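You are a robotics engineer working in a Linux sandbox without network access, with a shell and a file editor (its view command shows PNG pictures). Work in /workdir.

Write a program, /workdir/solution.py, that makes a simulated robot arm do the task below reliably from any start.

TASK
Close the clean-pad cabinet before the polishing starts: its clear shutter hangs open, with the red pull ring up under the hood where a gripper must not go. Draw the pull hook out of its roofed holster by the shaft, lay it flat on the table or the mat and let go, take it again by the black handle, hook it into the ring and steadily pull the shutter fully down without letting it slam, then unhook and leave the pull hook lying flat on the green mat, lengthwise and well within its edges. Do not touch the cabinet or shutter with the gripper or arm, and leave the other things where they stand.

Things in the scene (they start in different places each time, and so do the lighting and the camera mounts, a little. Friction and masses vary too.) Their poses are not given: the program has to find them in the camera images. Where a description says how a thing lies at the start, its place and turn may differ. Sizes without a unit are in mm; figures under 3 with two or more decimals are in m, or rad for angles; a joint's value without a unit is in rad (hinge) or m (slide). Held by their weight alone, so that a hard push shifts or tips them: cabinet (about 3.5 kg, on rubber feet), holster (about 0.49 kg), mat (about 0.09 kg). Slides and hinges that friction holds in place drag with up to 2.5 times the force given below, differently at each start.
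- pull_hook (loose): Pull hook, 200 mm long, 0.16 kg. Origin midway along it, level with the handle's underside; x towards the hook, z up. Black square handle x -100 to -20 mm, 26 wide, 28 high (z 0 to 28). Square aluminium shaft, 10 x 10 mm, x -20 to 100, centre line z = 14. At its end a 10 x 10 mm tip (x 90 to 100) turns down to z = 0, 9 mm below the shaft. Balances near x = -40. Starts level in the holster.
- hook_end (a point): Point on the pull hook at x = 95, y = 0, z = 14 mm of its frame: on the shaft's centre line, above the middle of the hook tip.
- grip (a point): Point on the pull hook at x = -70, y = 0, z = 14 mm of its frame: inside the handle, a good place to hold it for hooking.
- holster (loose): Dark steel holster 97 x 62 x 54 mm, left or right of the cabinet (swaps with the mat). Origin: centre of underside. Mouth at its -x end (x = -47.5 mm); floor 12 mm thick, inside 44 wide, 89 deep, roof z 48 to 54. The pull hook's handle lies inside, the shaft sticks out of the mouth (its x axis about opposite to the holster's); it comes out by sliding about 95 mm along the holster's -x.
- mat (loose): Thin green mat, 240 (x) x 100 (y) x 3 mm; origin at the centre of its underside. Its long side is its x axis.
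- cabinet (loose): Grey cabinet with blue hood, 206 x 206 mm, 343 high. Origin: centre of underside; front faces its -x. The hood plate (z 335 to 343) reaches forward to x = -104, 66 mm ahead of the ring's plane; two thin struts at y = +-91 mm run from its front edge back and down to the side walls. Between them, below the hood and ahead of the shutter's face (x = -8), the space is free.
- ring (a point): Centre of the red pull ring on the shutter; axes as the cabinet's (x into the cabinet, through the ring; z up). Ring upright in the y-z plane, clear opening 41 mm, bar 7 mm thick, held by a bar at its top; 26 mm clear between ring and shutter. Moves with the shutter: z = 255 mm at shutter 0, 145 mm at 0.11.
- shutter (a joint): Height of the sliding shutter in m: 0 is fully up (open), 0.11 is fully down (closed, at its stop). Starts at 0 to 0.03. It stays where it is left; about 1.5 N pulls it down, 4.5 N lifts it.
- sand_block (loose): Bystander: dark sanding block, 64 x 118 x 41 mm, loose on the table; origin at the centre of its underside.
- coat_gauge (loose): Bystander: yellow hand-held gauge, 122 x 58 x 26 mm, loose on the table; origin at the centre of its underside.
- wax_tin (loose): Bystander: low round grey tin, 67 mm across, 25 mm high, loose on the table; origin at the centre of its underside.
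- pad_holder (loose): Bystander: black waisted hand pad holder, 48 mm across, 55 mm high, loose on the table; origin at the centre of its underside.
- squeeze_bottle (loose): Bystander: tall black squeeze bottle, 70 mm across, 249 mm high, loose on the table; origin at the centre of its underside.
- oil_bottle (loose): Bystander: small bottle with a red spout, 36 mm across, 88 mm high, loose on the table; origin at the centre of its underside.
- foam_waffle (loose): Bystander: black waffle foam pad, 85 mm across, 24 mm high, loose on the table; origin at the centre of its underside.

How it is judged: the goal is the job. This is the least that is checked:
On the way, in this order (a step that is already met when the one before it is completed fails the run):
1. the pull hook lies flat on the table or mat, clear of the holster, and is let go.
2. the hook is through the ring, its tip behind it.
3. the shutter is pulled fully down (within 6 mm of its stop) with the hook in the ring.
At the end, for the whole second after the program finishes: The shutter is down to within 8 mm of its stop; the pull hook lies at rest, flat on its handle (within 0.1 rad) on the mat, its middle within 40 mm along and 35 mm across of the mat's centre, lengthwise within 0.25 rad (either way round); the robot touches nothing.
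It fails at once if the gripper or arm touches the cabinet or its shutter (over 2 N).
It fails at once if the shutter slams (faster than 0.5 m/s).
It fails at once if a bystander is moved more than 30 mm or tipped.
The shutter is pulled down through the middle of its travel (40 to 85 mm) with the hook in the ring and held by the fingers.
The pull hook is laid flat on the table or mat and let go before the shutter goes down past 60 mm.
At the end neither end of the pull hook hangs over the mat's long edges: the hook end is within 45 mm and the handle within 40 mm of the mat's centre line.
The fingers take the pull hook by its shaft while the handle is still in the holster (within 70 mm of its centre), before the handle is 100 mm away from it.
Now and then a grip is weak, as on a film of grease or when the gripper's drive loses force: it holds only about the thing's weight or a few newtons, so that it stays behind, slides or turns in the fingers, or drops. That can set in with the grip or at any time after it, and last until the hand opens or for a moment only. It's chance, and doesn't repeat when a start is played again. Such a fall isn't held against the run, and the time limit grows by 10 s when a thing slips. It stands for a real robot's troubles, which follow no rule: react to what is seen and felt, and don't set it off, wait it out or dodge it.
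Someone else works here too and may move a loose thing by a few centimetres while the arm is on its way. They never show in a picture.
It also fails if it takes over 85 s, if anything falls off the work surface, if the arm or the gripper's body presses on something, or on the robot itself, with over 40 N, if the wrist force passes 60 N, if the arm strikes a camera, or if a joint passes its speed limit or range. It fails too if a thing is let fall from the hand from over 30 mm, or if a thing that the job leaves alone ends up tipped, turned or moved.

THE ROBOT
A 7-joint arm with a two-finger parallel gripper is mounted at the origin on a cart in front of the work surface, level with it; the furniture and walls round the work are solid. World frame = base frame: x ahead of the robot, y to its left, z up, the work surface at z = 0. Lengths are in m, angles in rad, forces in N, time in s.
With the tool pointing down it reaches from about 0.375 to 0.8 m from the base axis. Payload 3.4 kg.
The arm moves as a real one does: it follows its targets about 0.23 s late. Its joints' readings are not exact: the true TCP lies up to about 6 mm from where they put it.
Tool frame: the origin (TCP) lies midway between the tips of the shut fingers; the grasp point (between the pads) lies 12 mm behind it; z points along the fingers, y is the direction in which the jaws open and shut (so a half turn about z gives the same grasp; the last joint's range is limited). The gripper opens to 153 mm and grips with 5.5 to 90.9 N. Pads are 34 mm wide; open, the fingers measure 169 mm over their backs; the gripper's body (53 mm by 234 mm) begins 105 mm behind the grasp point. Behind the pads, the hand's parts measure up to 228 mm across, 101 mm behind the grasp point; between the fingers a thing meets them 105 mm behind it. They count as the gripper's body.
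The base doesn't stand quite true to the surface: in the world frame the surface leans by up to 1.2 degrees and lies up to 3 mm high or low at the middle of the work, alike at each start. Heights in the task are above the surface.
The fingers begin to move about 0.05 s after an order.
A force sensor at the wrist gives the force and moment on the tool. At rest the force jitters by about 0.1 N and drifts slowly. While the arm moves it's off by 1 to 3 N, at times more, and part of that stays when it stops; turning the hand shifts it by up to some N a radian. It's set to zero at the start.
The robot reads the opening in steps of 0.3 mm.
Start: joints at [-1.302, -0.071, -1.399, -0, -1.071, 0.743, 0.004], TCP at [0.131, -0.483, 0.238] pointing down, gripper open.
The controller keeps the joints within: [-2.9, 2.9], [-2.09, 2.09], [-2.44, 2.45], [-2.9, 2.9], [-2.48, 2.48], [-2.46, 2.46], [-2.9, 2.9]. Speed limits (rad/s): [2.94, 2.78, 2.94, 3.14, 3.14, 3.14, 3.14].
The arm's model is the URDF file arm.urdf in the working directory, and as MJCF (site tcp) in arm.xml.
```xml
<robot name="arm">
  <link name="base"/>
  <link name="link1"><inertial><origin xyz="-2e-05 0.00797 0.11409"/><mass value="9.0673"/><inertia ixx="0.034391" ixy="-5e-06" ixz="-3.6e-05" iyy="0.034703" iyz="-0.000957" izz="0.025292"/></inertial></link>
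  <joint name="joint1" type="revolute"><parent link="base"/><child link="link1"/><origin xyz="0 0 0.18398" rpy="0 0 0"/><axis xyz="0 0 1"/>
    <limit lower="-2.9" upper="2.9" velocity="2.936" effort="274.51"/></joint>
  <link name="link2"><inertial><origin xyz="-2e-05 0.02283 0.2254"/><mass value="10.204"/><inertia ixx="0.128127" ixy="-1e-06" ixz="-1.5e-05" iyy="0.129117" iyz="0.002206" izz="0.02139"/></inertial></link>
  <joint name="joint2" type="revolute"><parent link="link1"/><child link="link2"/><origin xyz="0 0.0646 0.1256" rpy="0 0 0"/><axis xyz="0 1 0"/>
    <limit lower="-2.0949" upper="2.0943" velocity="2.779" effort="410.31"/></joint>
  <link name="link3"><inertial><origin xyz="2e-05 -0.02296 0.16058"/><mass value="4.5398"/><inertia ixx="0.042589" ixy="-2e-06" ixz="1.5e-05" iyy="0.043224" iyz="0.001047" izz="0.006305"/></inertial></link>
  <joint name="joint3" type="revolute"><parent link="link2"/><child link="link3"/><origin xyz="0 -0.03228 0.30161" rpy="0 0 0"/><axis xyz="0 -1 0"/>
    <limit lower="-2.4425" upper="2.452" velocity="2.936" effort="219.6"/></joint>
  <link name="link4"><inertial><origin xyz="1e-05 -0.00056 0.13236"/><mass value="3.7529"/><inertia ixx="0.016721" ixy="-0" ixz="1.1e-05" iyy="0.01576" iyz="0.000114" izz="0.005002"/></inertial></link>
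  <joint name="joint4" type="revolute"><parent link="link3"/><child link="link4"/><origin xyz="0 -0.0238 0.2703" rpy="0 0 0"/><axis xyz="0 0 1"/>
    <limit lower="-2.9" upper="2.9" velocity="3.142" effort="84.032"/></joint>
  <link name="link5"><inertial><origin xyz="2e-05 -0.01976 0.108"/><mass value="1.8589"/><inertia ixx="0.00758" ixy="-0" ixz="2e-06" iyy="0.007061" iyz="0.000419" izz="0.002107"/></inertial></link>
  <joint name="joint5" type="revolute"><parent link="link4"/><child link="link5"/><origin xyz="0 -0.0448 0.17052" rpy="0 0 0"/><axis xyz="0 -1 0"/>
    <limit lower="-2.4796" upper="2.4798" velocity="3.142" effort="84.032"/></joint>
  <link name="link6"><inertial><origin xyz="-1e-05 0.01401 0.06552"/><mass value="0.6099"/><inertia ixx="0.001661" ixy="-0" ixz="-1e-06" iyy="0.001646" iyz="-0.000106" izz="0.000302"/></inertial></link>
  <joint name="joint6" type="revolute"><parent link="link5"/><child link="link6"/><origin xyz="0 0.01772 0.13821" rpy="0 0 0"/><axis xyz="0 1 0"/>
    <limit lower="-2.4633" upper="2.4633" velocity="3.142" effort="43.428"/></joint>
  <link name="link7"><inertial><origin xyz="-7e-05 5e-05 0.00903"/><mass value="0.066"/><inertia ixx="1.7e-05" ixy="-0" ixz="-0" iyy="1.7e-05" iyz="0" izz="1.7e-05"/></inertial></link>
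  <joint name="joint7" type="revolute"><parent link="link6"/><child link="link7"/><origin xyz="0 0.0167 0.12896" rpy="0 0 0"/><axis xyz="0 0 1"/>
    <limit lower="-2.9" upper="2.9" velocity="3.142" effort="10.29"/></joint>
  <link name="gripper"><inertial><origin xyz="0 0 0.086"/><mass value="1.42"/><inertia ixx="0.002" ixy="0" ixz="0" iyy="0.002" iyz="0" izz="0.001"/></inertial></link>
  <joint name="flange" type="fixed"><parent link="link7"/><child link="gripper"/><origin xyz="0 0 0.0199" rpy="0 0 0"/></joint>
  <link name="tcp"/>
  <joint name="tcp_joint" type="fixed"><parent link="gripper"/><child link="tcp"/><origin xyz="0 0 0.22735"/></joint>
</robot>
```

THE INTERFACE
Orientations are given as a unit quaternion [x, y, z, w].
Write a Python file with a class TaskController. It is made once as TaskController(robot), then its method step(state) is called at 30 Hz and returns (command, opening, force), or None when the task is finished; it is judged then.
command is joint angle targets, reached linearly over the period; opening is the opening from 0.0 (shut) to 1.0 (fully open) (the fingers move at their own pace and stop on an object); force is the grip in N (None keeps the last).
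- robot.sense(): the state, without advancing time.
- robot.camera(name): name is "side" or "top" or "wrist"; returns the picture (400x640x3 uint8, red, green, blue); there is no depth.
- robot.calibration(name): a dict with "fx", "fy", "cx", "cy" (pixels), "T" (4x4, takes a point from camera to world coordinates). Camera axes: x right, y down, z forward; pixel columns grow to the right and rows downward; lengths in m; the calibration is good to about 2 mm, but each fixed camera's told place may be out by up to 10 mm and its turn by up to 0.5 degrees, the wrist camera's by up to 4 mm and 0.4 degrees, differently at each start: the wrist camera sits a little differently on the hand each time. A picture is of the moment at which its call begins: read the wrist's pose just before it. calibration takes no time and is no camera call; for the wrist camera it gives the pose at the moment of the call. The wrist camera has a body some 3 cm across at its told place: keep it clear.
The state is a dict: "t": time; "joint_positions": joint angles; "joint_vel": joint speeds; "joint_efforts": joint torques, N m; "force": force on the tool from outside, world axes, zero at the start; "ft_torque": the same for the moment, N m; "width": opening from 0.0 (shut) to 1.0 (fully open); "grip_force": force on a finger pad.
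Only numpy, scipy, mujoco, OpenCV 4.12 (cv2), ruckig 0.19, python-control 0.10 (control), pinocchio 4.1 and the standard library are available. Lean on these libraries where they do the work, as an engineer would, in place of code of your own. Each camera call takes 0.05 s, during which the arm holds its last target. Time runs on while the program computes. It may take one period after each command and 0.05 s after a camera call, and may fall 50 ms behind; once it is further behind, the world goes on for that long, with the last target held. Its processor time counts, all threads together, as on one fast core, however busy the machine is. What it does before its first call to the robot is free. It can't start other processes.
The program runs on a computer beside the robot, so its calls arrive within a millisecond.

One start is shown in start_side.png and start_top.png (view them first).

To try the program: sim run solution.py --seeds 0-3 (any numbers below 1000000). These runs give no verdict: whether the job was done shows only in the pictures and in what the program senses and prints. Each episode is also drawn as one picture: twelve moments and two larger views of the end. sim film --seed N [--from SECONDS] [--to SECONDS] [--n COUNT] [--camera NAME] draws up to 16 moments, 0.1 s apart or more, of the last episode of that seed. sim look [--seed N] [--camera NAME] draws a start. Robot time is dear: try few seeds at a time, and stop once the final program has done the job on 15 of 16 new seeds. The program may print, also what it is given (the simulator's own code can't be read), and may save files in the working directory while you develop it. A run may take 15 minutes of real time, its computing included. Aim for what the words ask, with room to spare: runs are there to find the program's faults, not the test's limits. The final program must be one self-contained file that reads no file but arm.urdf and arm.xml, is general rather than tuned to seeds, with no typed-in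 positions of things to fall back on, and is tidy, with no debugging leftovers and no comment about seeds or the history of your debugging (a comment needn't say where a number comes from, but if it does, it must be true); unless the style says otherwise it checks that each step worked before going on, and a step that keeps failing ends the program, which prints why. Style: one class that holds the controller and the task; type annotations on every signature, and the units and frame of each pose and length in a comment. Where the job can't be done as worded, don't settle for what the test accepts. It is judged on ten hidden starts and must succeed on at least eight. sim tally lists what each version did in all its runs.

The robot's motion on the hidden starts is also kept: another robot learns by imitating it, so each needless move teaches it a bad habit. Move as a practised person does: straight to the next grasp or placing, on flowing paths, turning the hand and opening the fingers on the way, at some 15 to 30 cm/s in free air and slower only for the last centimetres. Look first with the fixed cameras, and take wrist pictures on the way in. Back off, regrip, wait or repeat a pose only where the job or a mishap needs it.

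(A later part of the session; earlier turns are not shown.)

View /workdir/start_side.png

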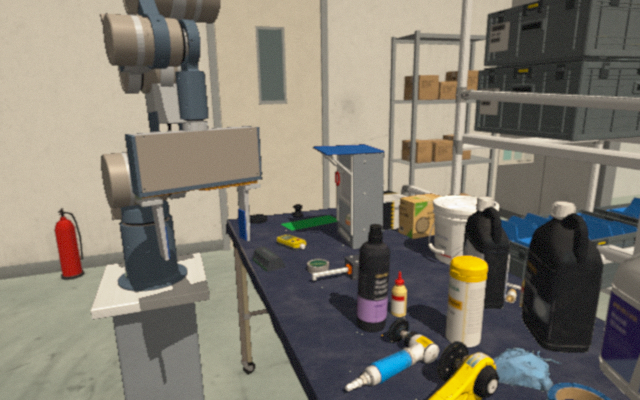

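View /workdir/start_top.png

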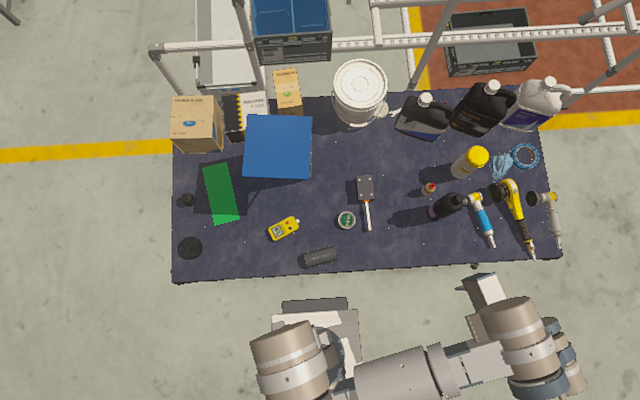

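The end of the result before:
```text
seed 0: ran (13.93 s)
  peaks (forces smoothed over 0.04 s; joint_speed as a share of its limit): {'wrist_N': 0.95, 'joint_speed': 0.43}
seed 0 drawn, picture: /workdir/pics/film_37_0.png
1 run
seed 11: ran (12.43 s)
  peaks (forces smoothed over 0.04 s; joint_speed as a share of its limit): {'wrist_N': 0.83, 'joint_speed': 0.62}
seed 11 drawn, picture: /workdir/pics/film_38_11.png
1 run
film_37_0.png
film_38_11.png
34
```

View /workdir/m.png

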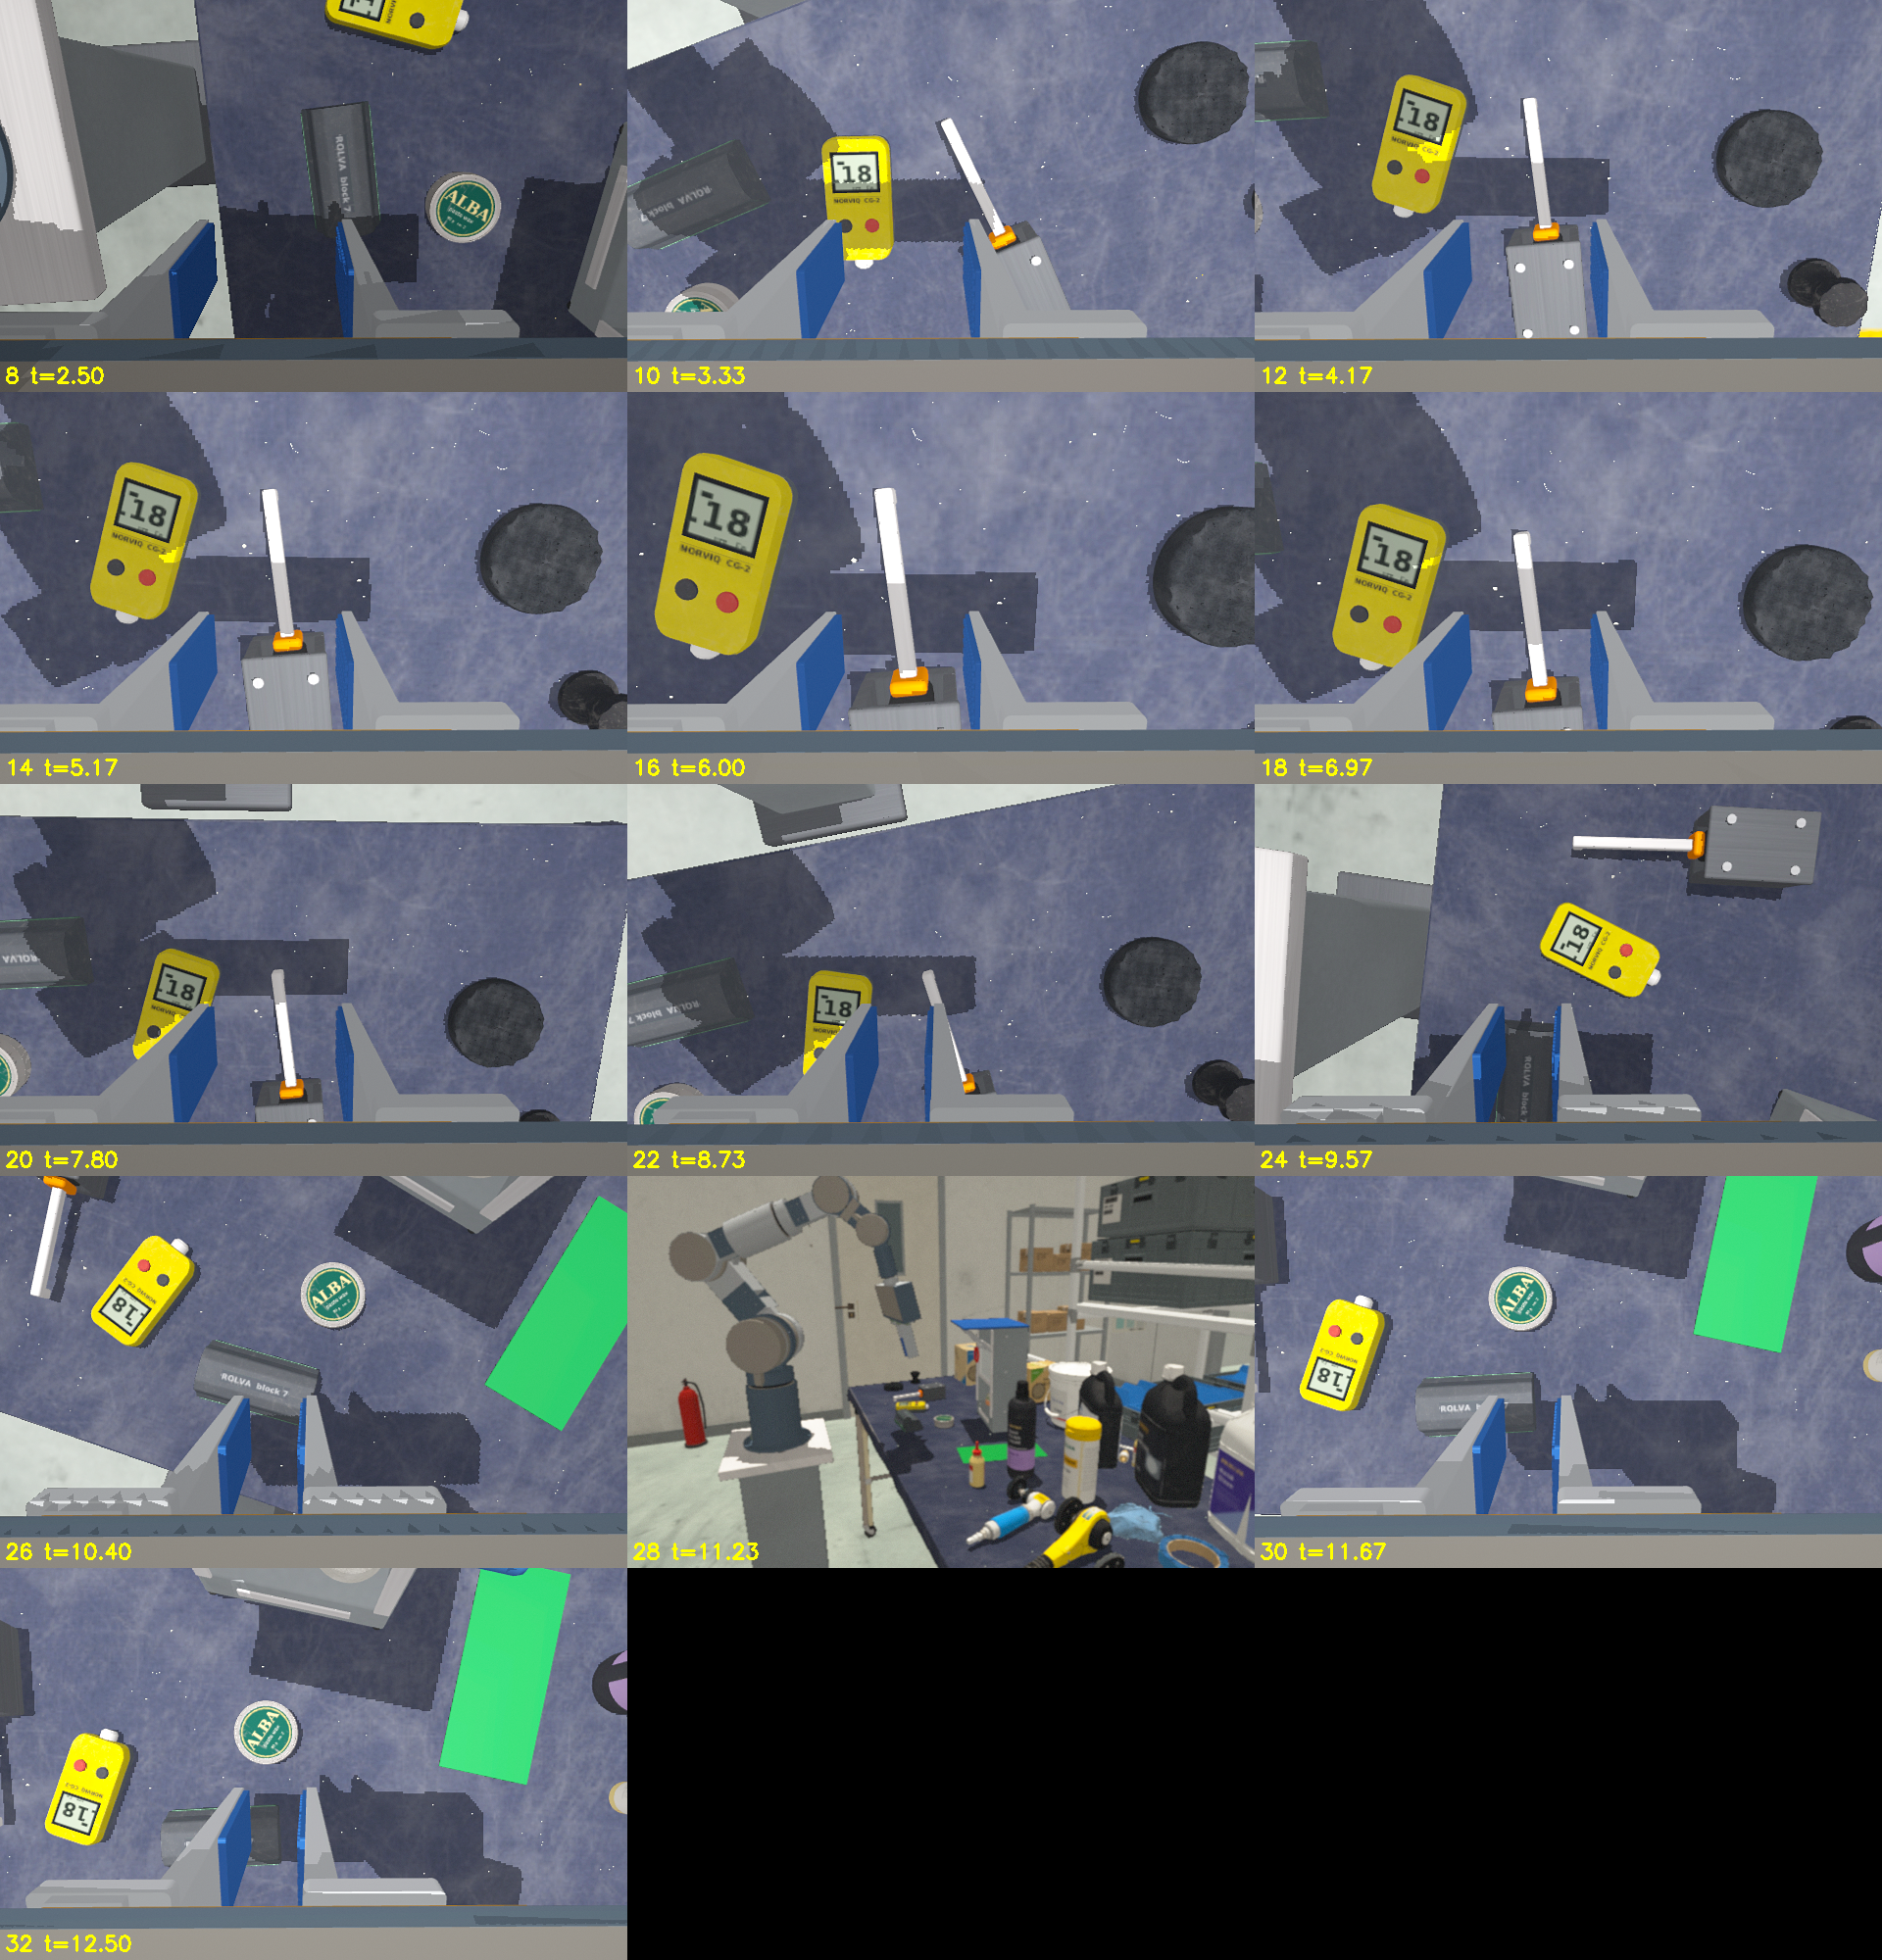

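```bash
cd /workdir; cat > z.py <<'E'
import pickle,cv2,numpy as np
np.set_printoptions(precision=3,suppress=True,linewidth=200)
log,pics=pickle.load(open('d/p0.pkl','rb'));l1,p1=pickle.load(open('d/p1.pkl','rb'))
def z(im,x,y,w,h,f): return cv2.resize(im[y:y+h,x:x+w,::-1],None,fx=f,fy=f,interpolation=cv2.INTER_NEAREST)
D=pickle.load(open('d/s0.pkl','rb'))
top=[p for p in p1 if p[0]=='top'][1][3]
a=np.hstack([z(pics[16][3],220,240,160,100,4),z(pics[24][3],430,10,160,100,4),z(pics[28][3],320,160,64,40,10)])
b=np.hstack([pics[29][3][...,::-1],top[...,::-1],z(D['wrist'],20,200,160,100,4)])
w=[p[3][...,::-1] for p in p1 if p[0]=='wrist']
c=np.hstack([w[5],w[8],w[11]])
cv2.imwrite('m.png',np.vstack([a,b,c]))
t=np.array([s['t'] for s,_ in log]);q=np.array([s['joint_positions'] for s,_ in log]);c=np.array([c for _,c in log])
F=np.array([np.r_[s['force'],s['ft_torque'],s['width'],s['grip_force']] for s,_ in log]);v=np.array([s['joint_vel'] for s,_ in log])
for i in range(40,75):print(round(t[i],3),c[i,0].round(3),q[i,0].round(3),v[i,0].round(3))
for i in range(0,len(t),10):print(round(t[i],2),q[i],F[i])
for lag in np.arange(.15,.3,.02):print(round(lag,2),[np.abs(np.interp(t-lag,t+1/30,c[:,j])-q[:,j]).max().round(4) for j in range(7)])
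print(c[-1]-q[-1])
E
python3 z.py
```

View /workdir/m.png

```text
1.633 -0.744 -0.95 0.738
1.667 -0.662 -0.925 0.765
1.75 -0.628 -0.859 0.789
1.783 -0.593 -0.834 0.757
1.817 -0.558 -0.808 0.81
1.85 -0.523 -0.78 0.889
1.883 -0.487 -0.749 0.956
1.917 -0.451 -0.716 1.005
1.95 -0.415 -0.682 1.034
1.983 -0.38 -0.647 1.052
2.017 -0.344 -0.612 1.06
2.05 -0.309 -0.577 1.065
2.083 -0.225 -0.541 1.067
2.167 -0.192 -0.453 1.013
2.2 -0.16 -0.42 0.944
2.233 -0.129 -0.389 0.964
2.267 -0.099 -0.356 1.007
2.3 -0.07 -0.322 1.038
2.333 -0.042 -0.287 1.046
2.367 -0.016 -0.252 1.036
2.4 0.01 -0.218 1.011
2.433 0.035 -0.185 0.98
2.467 0.058 -0.153 0.948
2.5 0.113 -0.122 0.911
2.583 0.133 -0.05 0.792
2.617 0.152 -0.025 0.718
2.65 0.17 -0.001 0.705
2.683 0.187 0.022 0.708
2.717 0.203 0.046 0.704
2.75 0.218 0.069 0.689
2.783 0.233 0.092 0.664
2.817 0.247 0.113 0.634
2.85 0.259 0.134 0.599
2.883 0.272 0.153 0.565
2.917 0.299 0.171 0.533
0.0 [-1.302 -0.07  -1.399  0.    -1.071  0.743  0.004] [ 0.     0.     0.    -0.004 -0.003 -0.006  1.     0.   ]
0.53 [-1.297 -0.081 -1.409  0.    -1.07   0.743 -0.015] [-0.524  0.193 -0.58  -0.006  0.025  0.005  0.579  0.   ]
0.92 [-1.253 -0.151 -1.479  0.    -1.07   0.744 -0.138] [-1.807 -0.14  -0.831  0.004  0.038 -0.007  0.401  0.   ]
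1.25 [-1.159 -0.277 -1.597  0.    -1.07   0.752 -0.363] [-4.903 -0.509  0.042 -0.04   0.164 -0.019  0.401  0.   ]
1.63 [-0.95  -0.469 -1.763  0.    -1.07   0.778 -0.722] [-8.276 -3.185  1.061 -0.111  0.3   -0.058  0.401  0.   ]
2.02 [-0.612 -0.612 -1.882  0.    -1.07   0.8   -1.109] [-10.056  -9.2     0.075  -0.293   0.348  -0.113   0.401   0.   ]
2.4 [-0.218 -0.577 -1.879  0.    -1.07   0.77  -1.503] [ -7.286 -15.046  -0.999  -0.493   0.247  -0.14    0.401   0.   ]
2.78 [ 0.092 -0.379 -1.751  0.    -1.07   0.701 -1.927] [ -0.169 -16.877  -1.65   -0.58    0.034  -0.165   0.401   0.   ]
3.17 [ 0.276 -0.154 -1.575  0.    -1.07   0.653 -2.323] [  2.563 -15.684  -0.77   -0.521  -0.114  -0.135   0.401   0.   ]
3.55 [ 0.368  0.005 -1.432  0.    -1.07   0.637 -2.598] [  5.78  -13.994  -0.757  -0.44   -0.194  -0.11    0.401   0.   ]
3.93 [ 0.4    0.074 -1.365  0.    -1.07   0.633 -2.717] [  5.835 -12.034  -0.533  -0.405  -0.234  -0.09    0.401   0.   ]
4.32 [ 0.404  0.085 -1.354  0.    -1.07   0.632 -2.736] [  6.234 -12.118  -0.121  -0.432  -0.218  -0.093   0.401   0.   ]
4.65 [ 0.404  0.087 -1.354  0.    -1.07   0.629 -2.737] [  6.316 -12.184   0.232  -0.424  -0.215  -0.094   0.401   0.   ]
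5.03 [ 0.405  0.098 -1.392  0.    -1.07   0.581 -2.737] [  6.494 -12.383   0.106  -0.406  -0.221  -0.091   0.401   0.   ]
5.42 [ 0.405  0.134 -1.456  0.    -1.07   0.482 -2.737] [  6.064 -11.751  -0.705  -0.421  -0.224  -0.083   0.401   0.   ]
5.8 [ 0.405  0.167 -1.491  0.    -1.07   0.414 -2.737] [  6.381 -12.202  -0.249  -0.42   -0.205  -0.077   0.401   0.   ]
6.18 [ 0.405  0.172 -1.495  0.    -1.07   0.403 -2.737] [  6.146 -12.158   0.086  -0.42   -0.207  -0.086   0.401   0.   ]
6.52 [ 0.406  0.165 -1.5    0.    -1.07   0.408 -2.736] [  5.903 -12.591  -0.835  -0.409  -0.241  -0.083   0.401   0.   ]
6.9 [ 0.422  0.065 -1.53   0.    -1.07   0.477 -2.719] [  5.922 -12.291   0.754  -0.423  -0.244  -0.088   0.401   0.   ]
7.28 [ 0.451 -0.082 -1.556  0.    -1.07   0.596 -2.691] [  6.144 -12.303  -0.071  -0.411  -0.208  -0.075   0.401   0.   ]
7.67 [ 0.469 -0.153 -1.558  0.    -1.07   0.666 -2.673] [  5.82  -12.089  -0.162  -0.412  -0.214  -0.087   0.401   0.   ]
8.05 [ 0.471 -0.16  -1.558  0.    -1.07   0.675 -2.67 ] [  6.292 -11.989  -0.269  -0.414  -0.231  -0.104   0.332   0.   ]
8.43 [ 0.464 -0.164 -1.558  0.001 -1.07   0.68  -2.643] [  5.73  -12.535   0.019  -0.402  -0.221  -0.086   0.171   0.   ]
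8.82 [ 0.404 -0.185 -1.569  0.013 -1.07   0.702 -2.466] [  4.875 -13.882  -0.983  -0.482  -0.187  -0.107   0.171   0.   ]
9.15 [ 0.278 -0.228 -1.595  0.046 -1.07   0.732 -2.16 ] [  2.553 -16.021  -0.161  -0.571  -0.131  -0.115   0.171   0.   ]
9.53 [ 0.049 -0.323 -1.657  0.106 -1.07   0.748 -1.695] [ -3.126 -16.615  -1.415  -0.728   0.094  -0.135   0.171   0.   ]
9.92 [-0.187 -0.455 -1.744  0.151 -1.07   0.725 -1.191] [ -8.934 -12.68   -2.279  -0.672   0.411  -0.159   0.171   0.   ]
10.3 [-0.323 -0.566 -1.81   0.143 -1.07   0.677 -0.734] [-9.995 -9.035 -1.116 -0.429  0.605 -0.145  0.171  0.   ]
10.68 [-0.359 -0.616 -1.837  0.104 -1.07   0.642 -0.438] [-8.991 -5.796 -0.835 -0.207  0.636 -0.116  0.171  0.   ]
11.07 [-0.361 -0.625 -1.842  0.087 -1.07   0.63  -0.348] [-8.858 -4.657 -1.997 -0.155  0.642 -0.093  0.171  0.   ]
11.5 [-0.361 -0.625 -1.843  0.085 -1.07   0.628 -0.34 ] [-9.368 -4.612 -2.221 -0.134  0.663 -0.092  0.171  0.   ]
11.88 [-0.341 -0.558 -1.797  0.08  -1.07   0.605 -0.323] [-9.526 -5.179 -2.184 -0.163  0.671 -0.102  0.171  0.   ]
12.27 [-0.316 -0.464 -1.73   0.074 -1.07   0.578 -0.302] [-8.96  -4.546 -1.924 -0.122  0.631 -0.092  0.171  0.   ]
0.15 [np.float64(0.1313), np.float64(0.0788), np.float64(0.0609), np.float64(0.0211), np.float64(0.0012), np.float64(0.0417), np.float64(0.168)]
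0.17 [np.float64(0.1024), np.float64(0.0628), np.float64(0.0484), np.float64(0.0163), np.float64(0.0012), np.float64(0.0323), np.float64(0.1299)]
0.19 [np.float64(0.0803), np.float64(0.0491), np.float64(0.0386), np.float64(0.0124), np.float64(0.0012), np.float64(0.0251), np.float64(0.1005)]
0.21 [np.float64(0.065), np.float64(0.0406), np.float64(0.0321), np.float64(0.0099), np.float64(0.0012), np.float64(0.0205), np.float64(0.0808)]
0.23 [np.float64(0.0356), np.float64(0.023), np.float64(0.0191), np.float64(0.0059), np.float64(0.0012), np.float64(0.0115), np.float64(0.0424)]
0.25 [np.float64(0.0348), np.float64(0.019), np.float64(0.0162), np.float64(0.0059), np.float64(0.0012), np.float64(0.0134), np.float64(0.0423)]
0.27 [np.float64(0.0559), np.float64(0.0287), np.float64(0.0249), np.float64(0.0088), np.float64(0.0012), np.float64(0.0194), np.float64(0.0686)]
0.29 [np.float64(0.0769), np.float64(0.0403), np.float64(0.0335), np.float64(0.012), np.float64(0.0012), np.float64(0.0258), np.float64(0.0947)]
[ 0.001  0.003  0.002 -0.     0.    -0.001  0.001]
```

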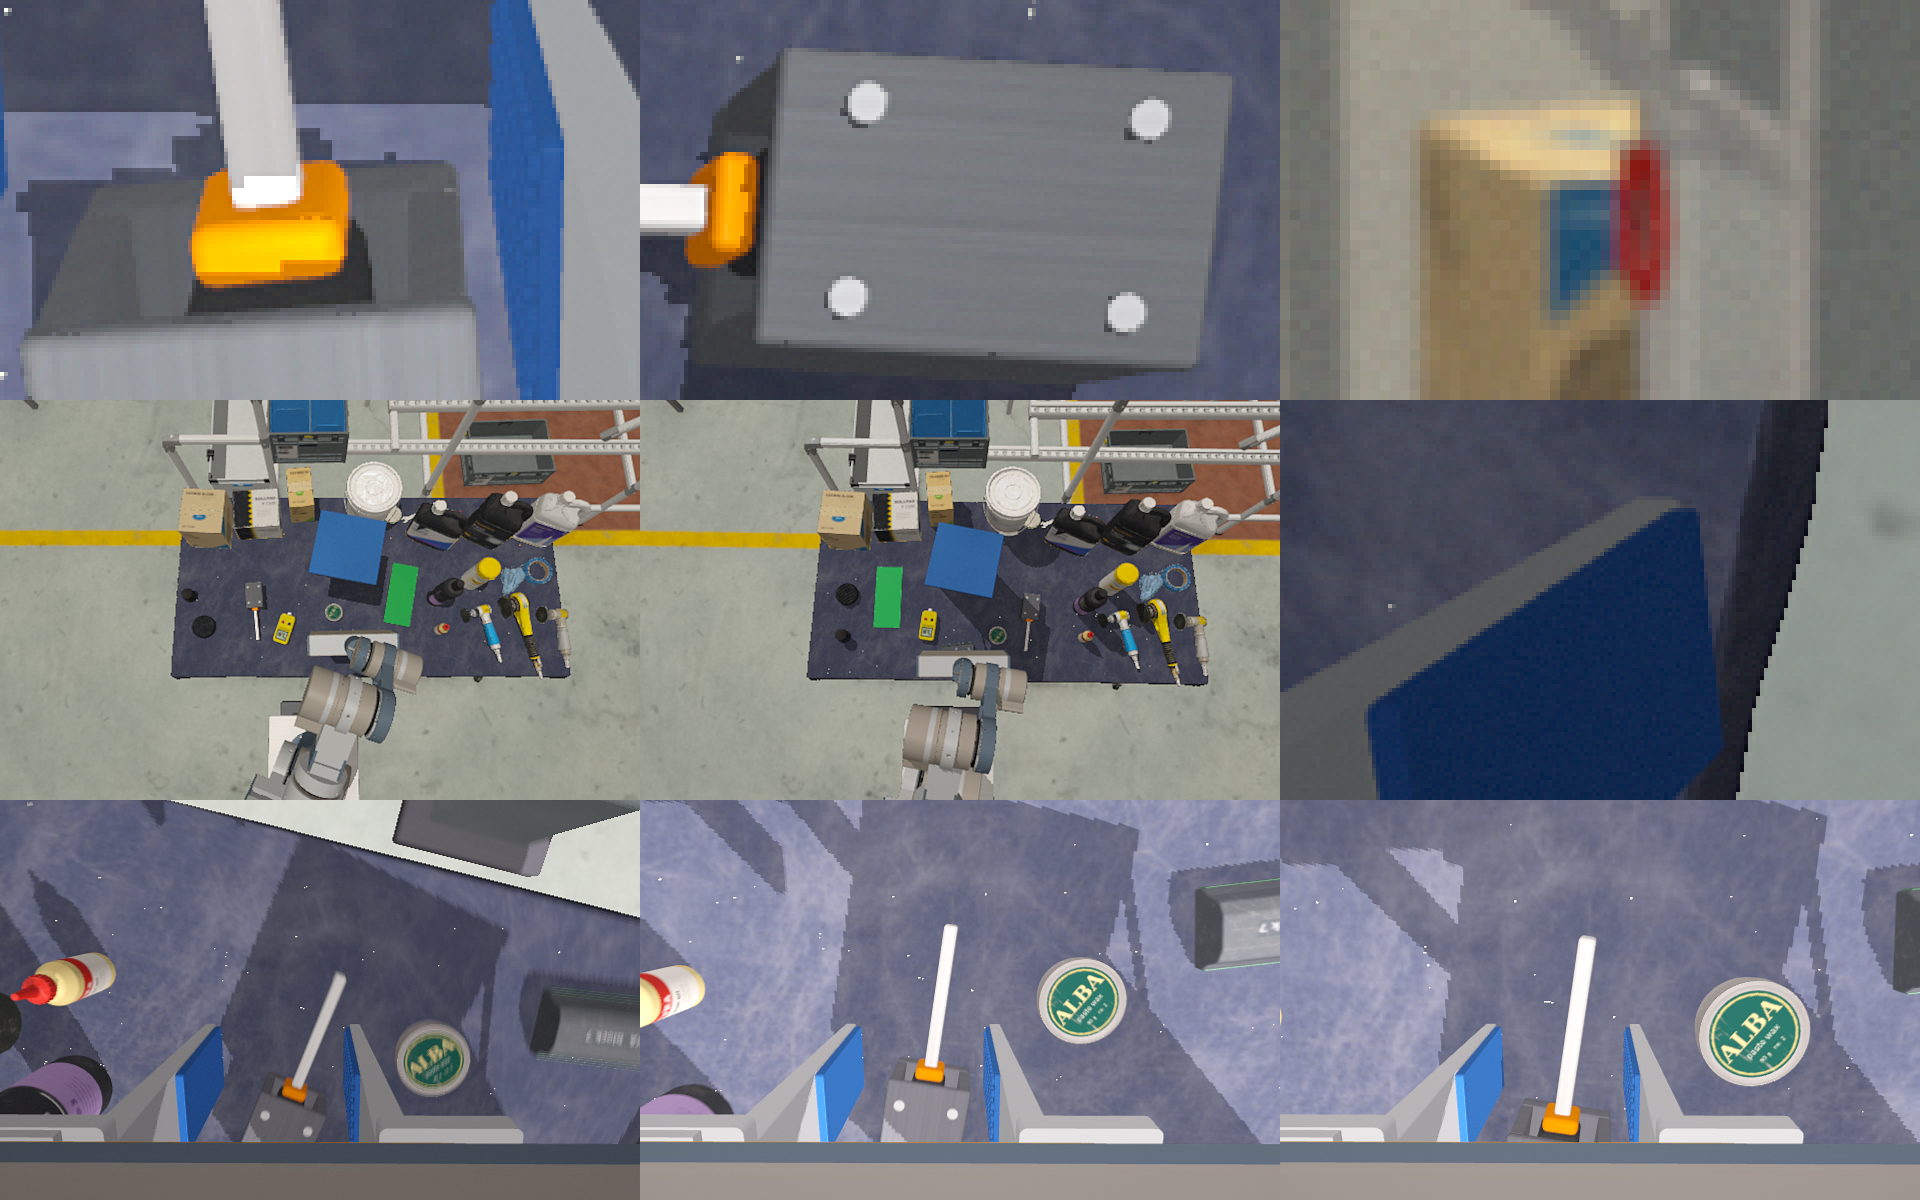

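```bash
cd /workdir; cat > cl.py <<'E'
import pickle,cv2,numpy as np
exec(open('rect.py').read().split('t=[]')[0])
t=[]
for i in (0,4,11,12,14,16,20,23,25,30,33,34):
    r=cv2.GaussianBlur(rect(D[i]).astype('f4'),(0,0),1.2)+3
    L=np.log(r); b=L[...,2]-(L[...,0]+L[...,1])/2; g=L[...,0]-L[...,1]
    b0=np.median(b[60:180,30:380]);g0=np.median(g[60:180,30:380]);print(i,b0.round(3),g0.round(3),np.median(r[60:180,30:380].reshape(-1,3),0))
    f=lambda x:cv2.cvtColor(np.clip(x,0,255).astype('u1'),cv2.COLOR_GRAY2BGR)
    t.append(np.hstack([rect(D[i])[...,::-1],f(b/b0*160),f((g-g0)*600+100),f((b<.55*b0)*255)]))
cv2.imwrite('m.png',np.vstack(t[3:]))
for i in (0,16,25,20):
    im=D[i]['side'];h=cv2.cvtColor(im,cv2.COLOR_RGB2HSV);k=cv2.inRange(h,(130,50,40),(155,255,255));n,l,s,c=cv2.connectedComponentsWithStats(k)
    for j in np.argsort(-s[1:,4])[:3]+1:print(i,s[j],np.median(h[l==j],0))
E
python3 cl.py
```

View /workdir/m.png

```text
0 0.179 -0.017 [73.56454  75.897095 90.039154]
4 0.174 -0.012 [73.886215 76.81236  90.35876 ]
11 0.192 -0.014 [67.45121 70.53499 85.88189]
12 0.166 0.001 [76.73202 78.59503 92.49756]
14 0.176 -0.038 [75.66112  79.7117   93.677124]
16 0.088 0.007 [70.50984  71.201935 78.12424 ]
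20 0.16 -0.016 [65.23395  68.643394 81.06365 ]
23 0.139 0.005 [60.797108 62.151764 70.101395]
25 0.134 -0.017 [75.91145  79.325134 88.89656 ]
30 0.211 -0.03 [67.73778  70.875626 86.14971 ]
33 0.136 -0.039 [76.8125   81.806854 91.524765]
34 0.113 -0.014 [81.701416 84.048904 93.56028 ]
0 [387 276  29  26 568] [142.  69. 127.]
0 [605 287  25  20  81] [135.  82.  90.]
0 [607 301  11  11  23] [131.  65. 114.]
16 [ 590  285   50   63 1126] [131. 127.  63.]
16 [408 287   3   5   7] [153.  59.  83.]
16 [411 290   5   3   7] [155.  70. 116.]
25 [391 268  29  24 515] [147.  64. 116.]
25 [596 283  27  32 199] [132.  78.  75.]
25 [627 295  11   8  13] [131.  88.  78.]
20 [367 276  23  24 392] [143.  71. 175.]
20 [591 293  23  23  86] [135.5  85.5  67. ]
20 [589 311   6   7  19] [131.  70.  84.]
```

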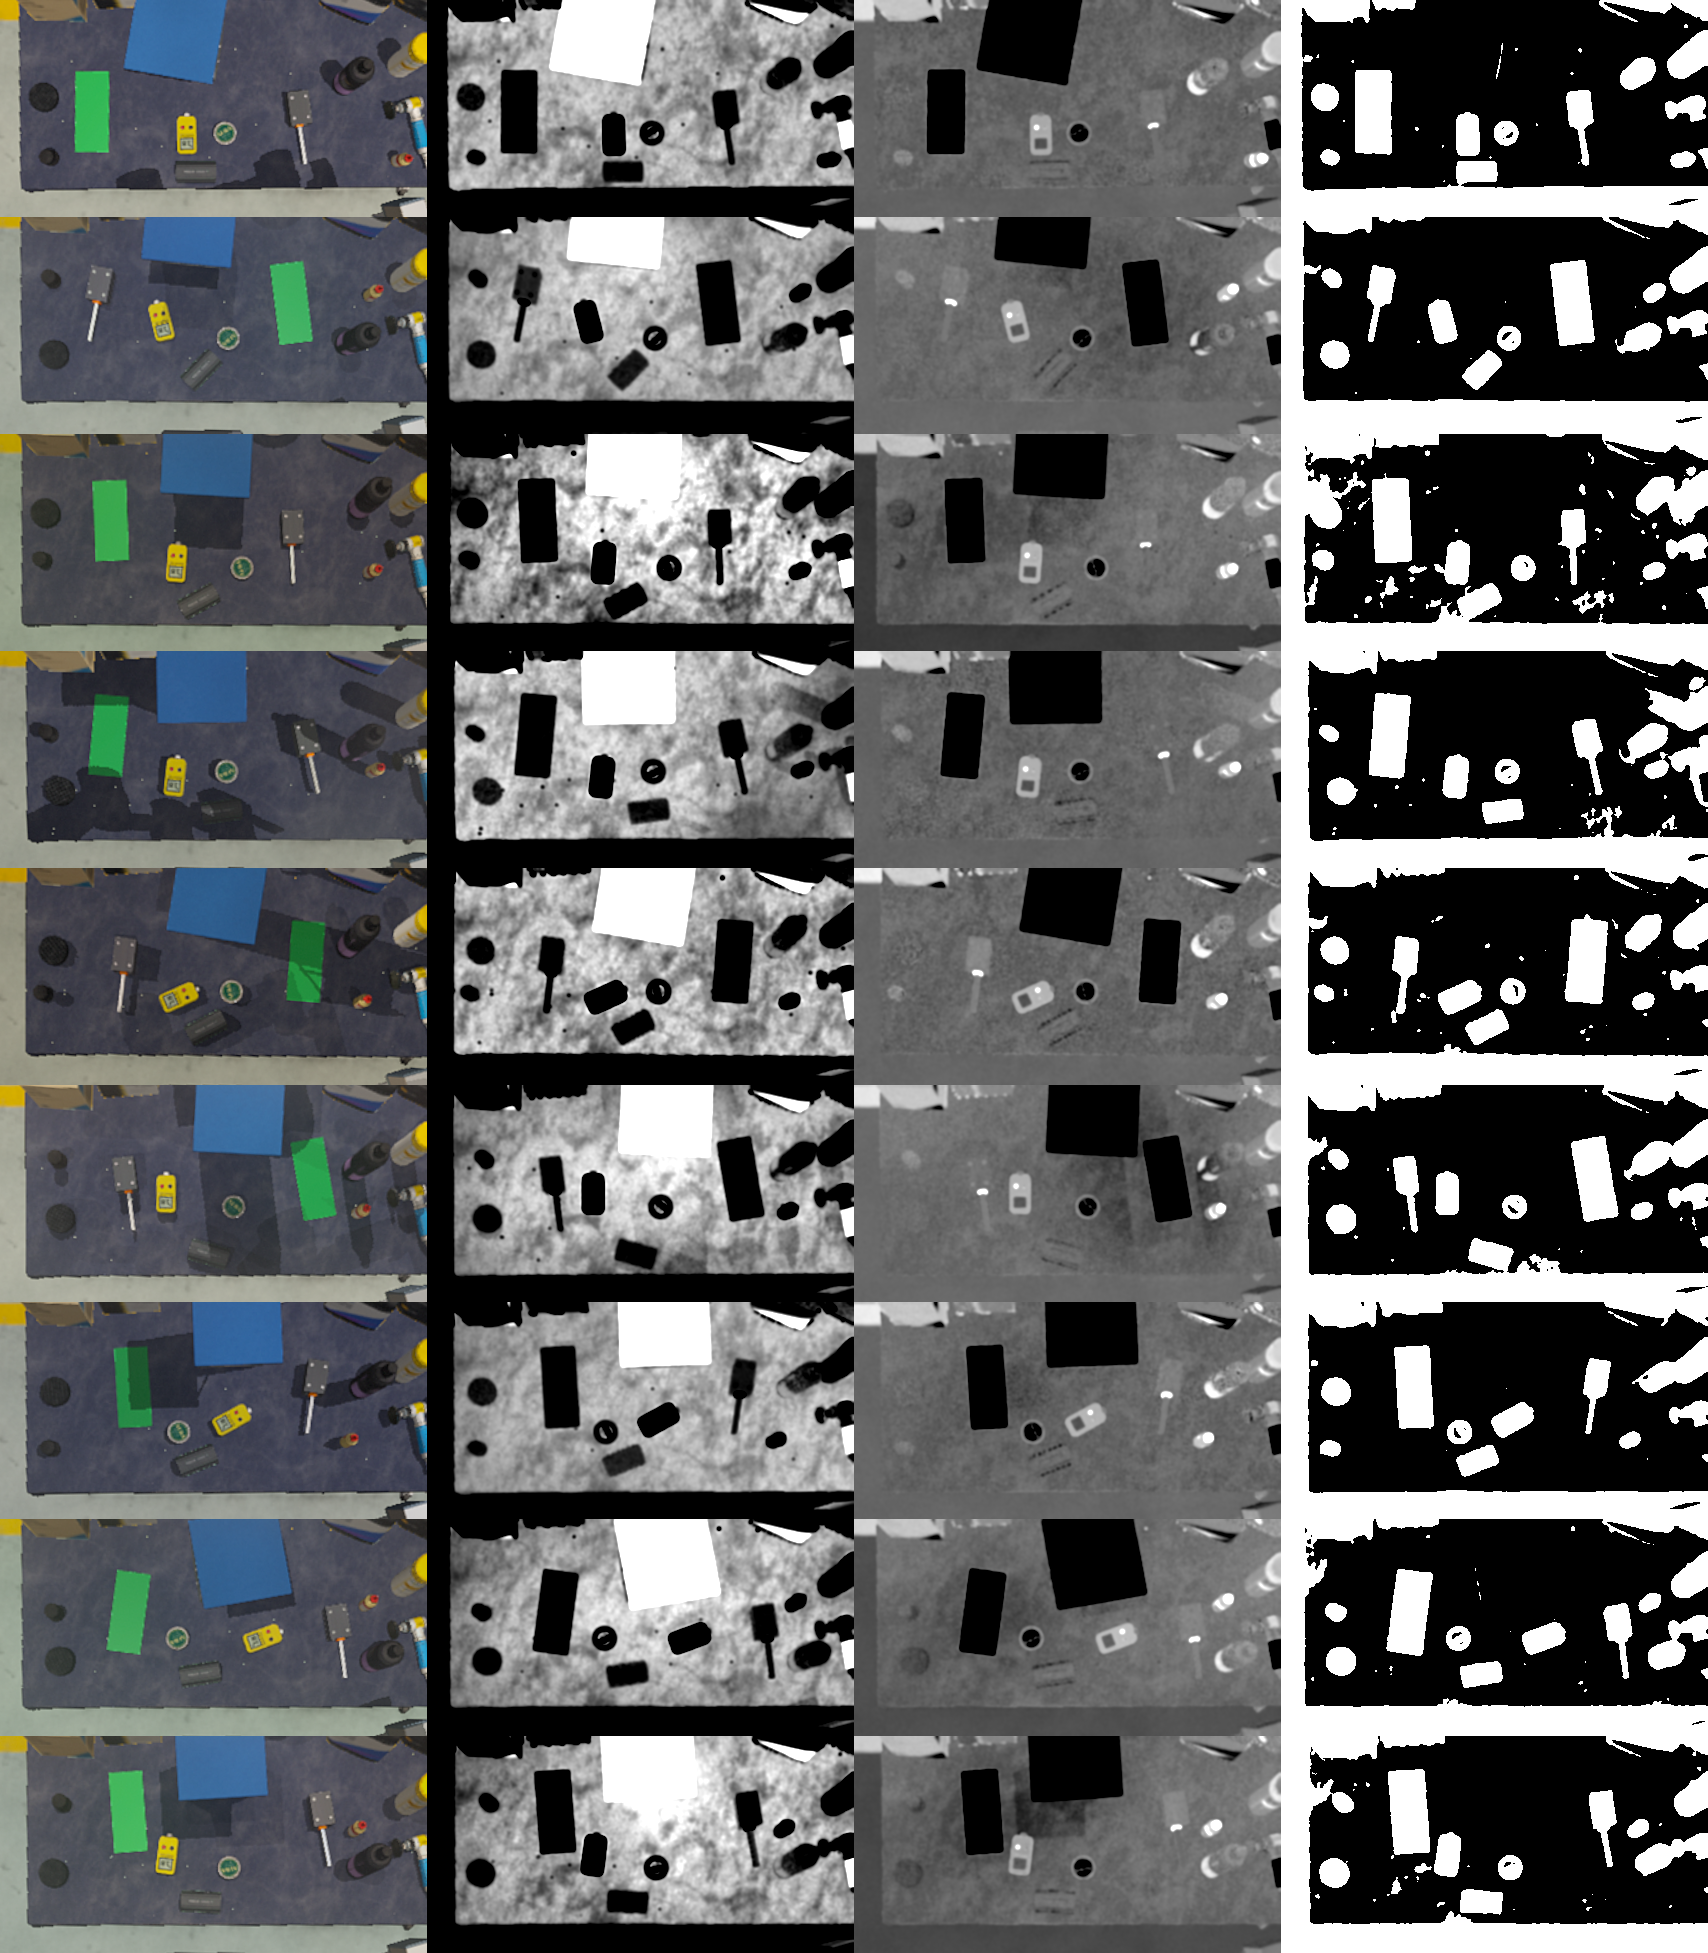

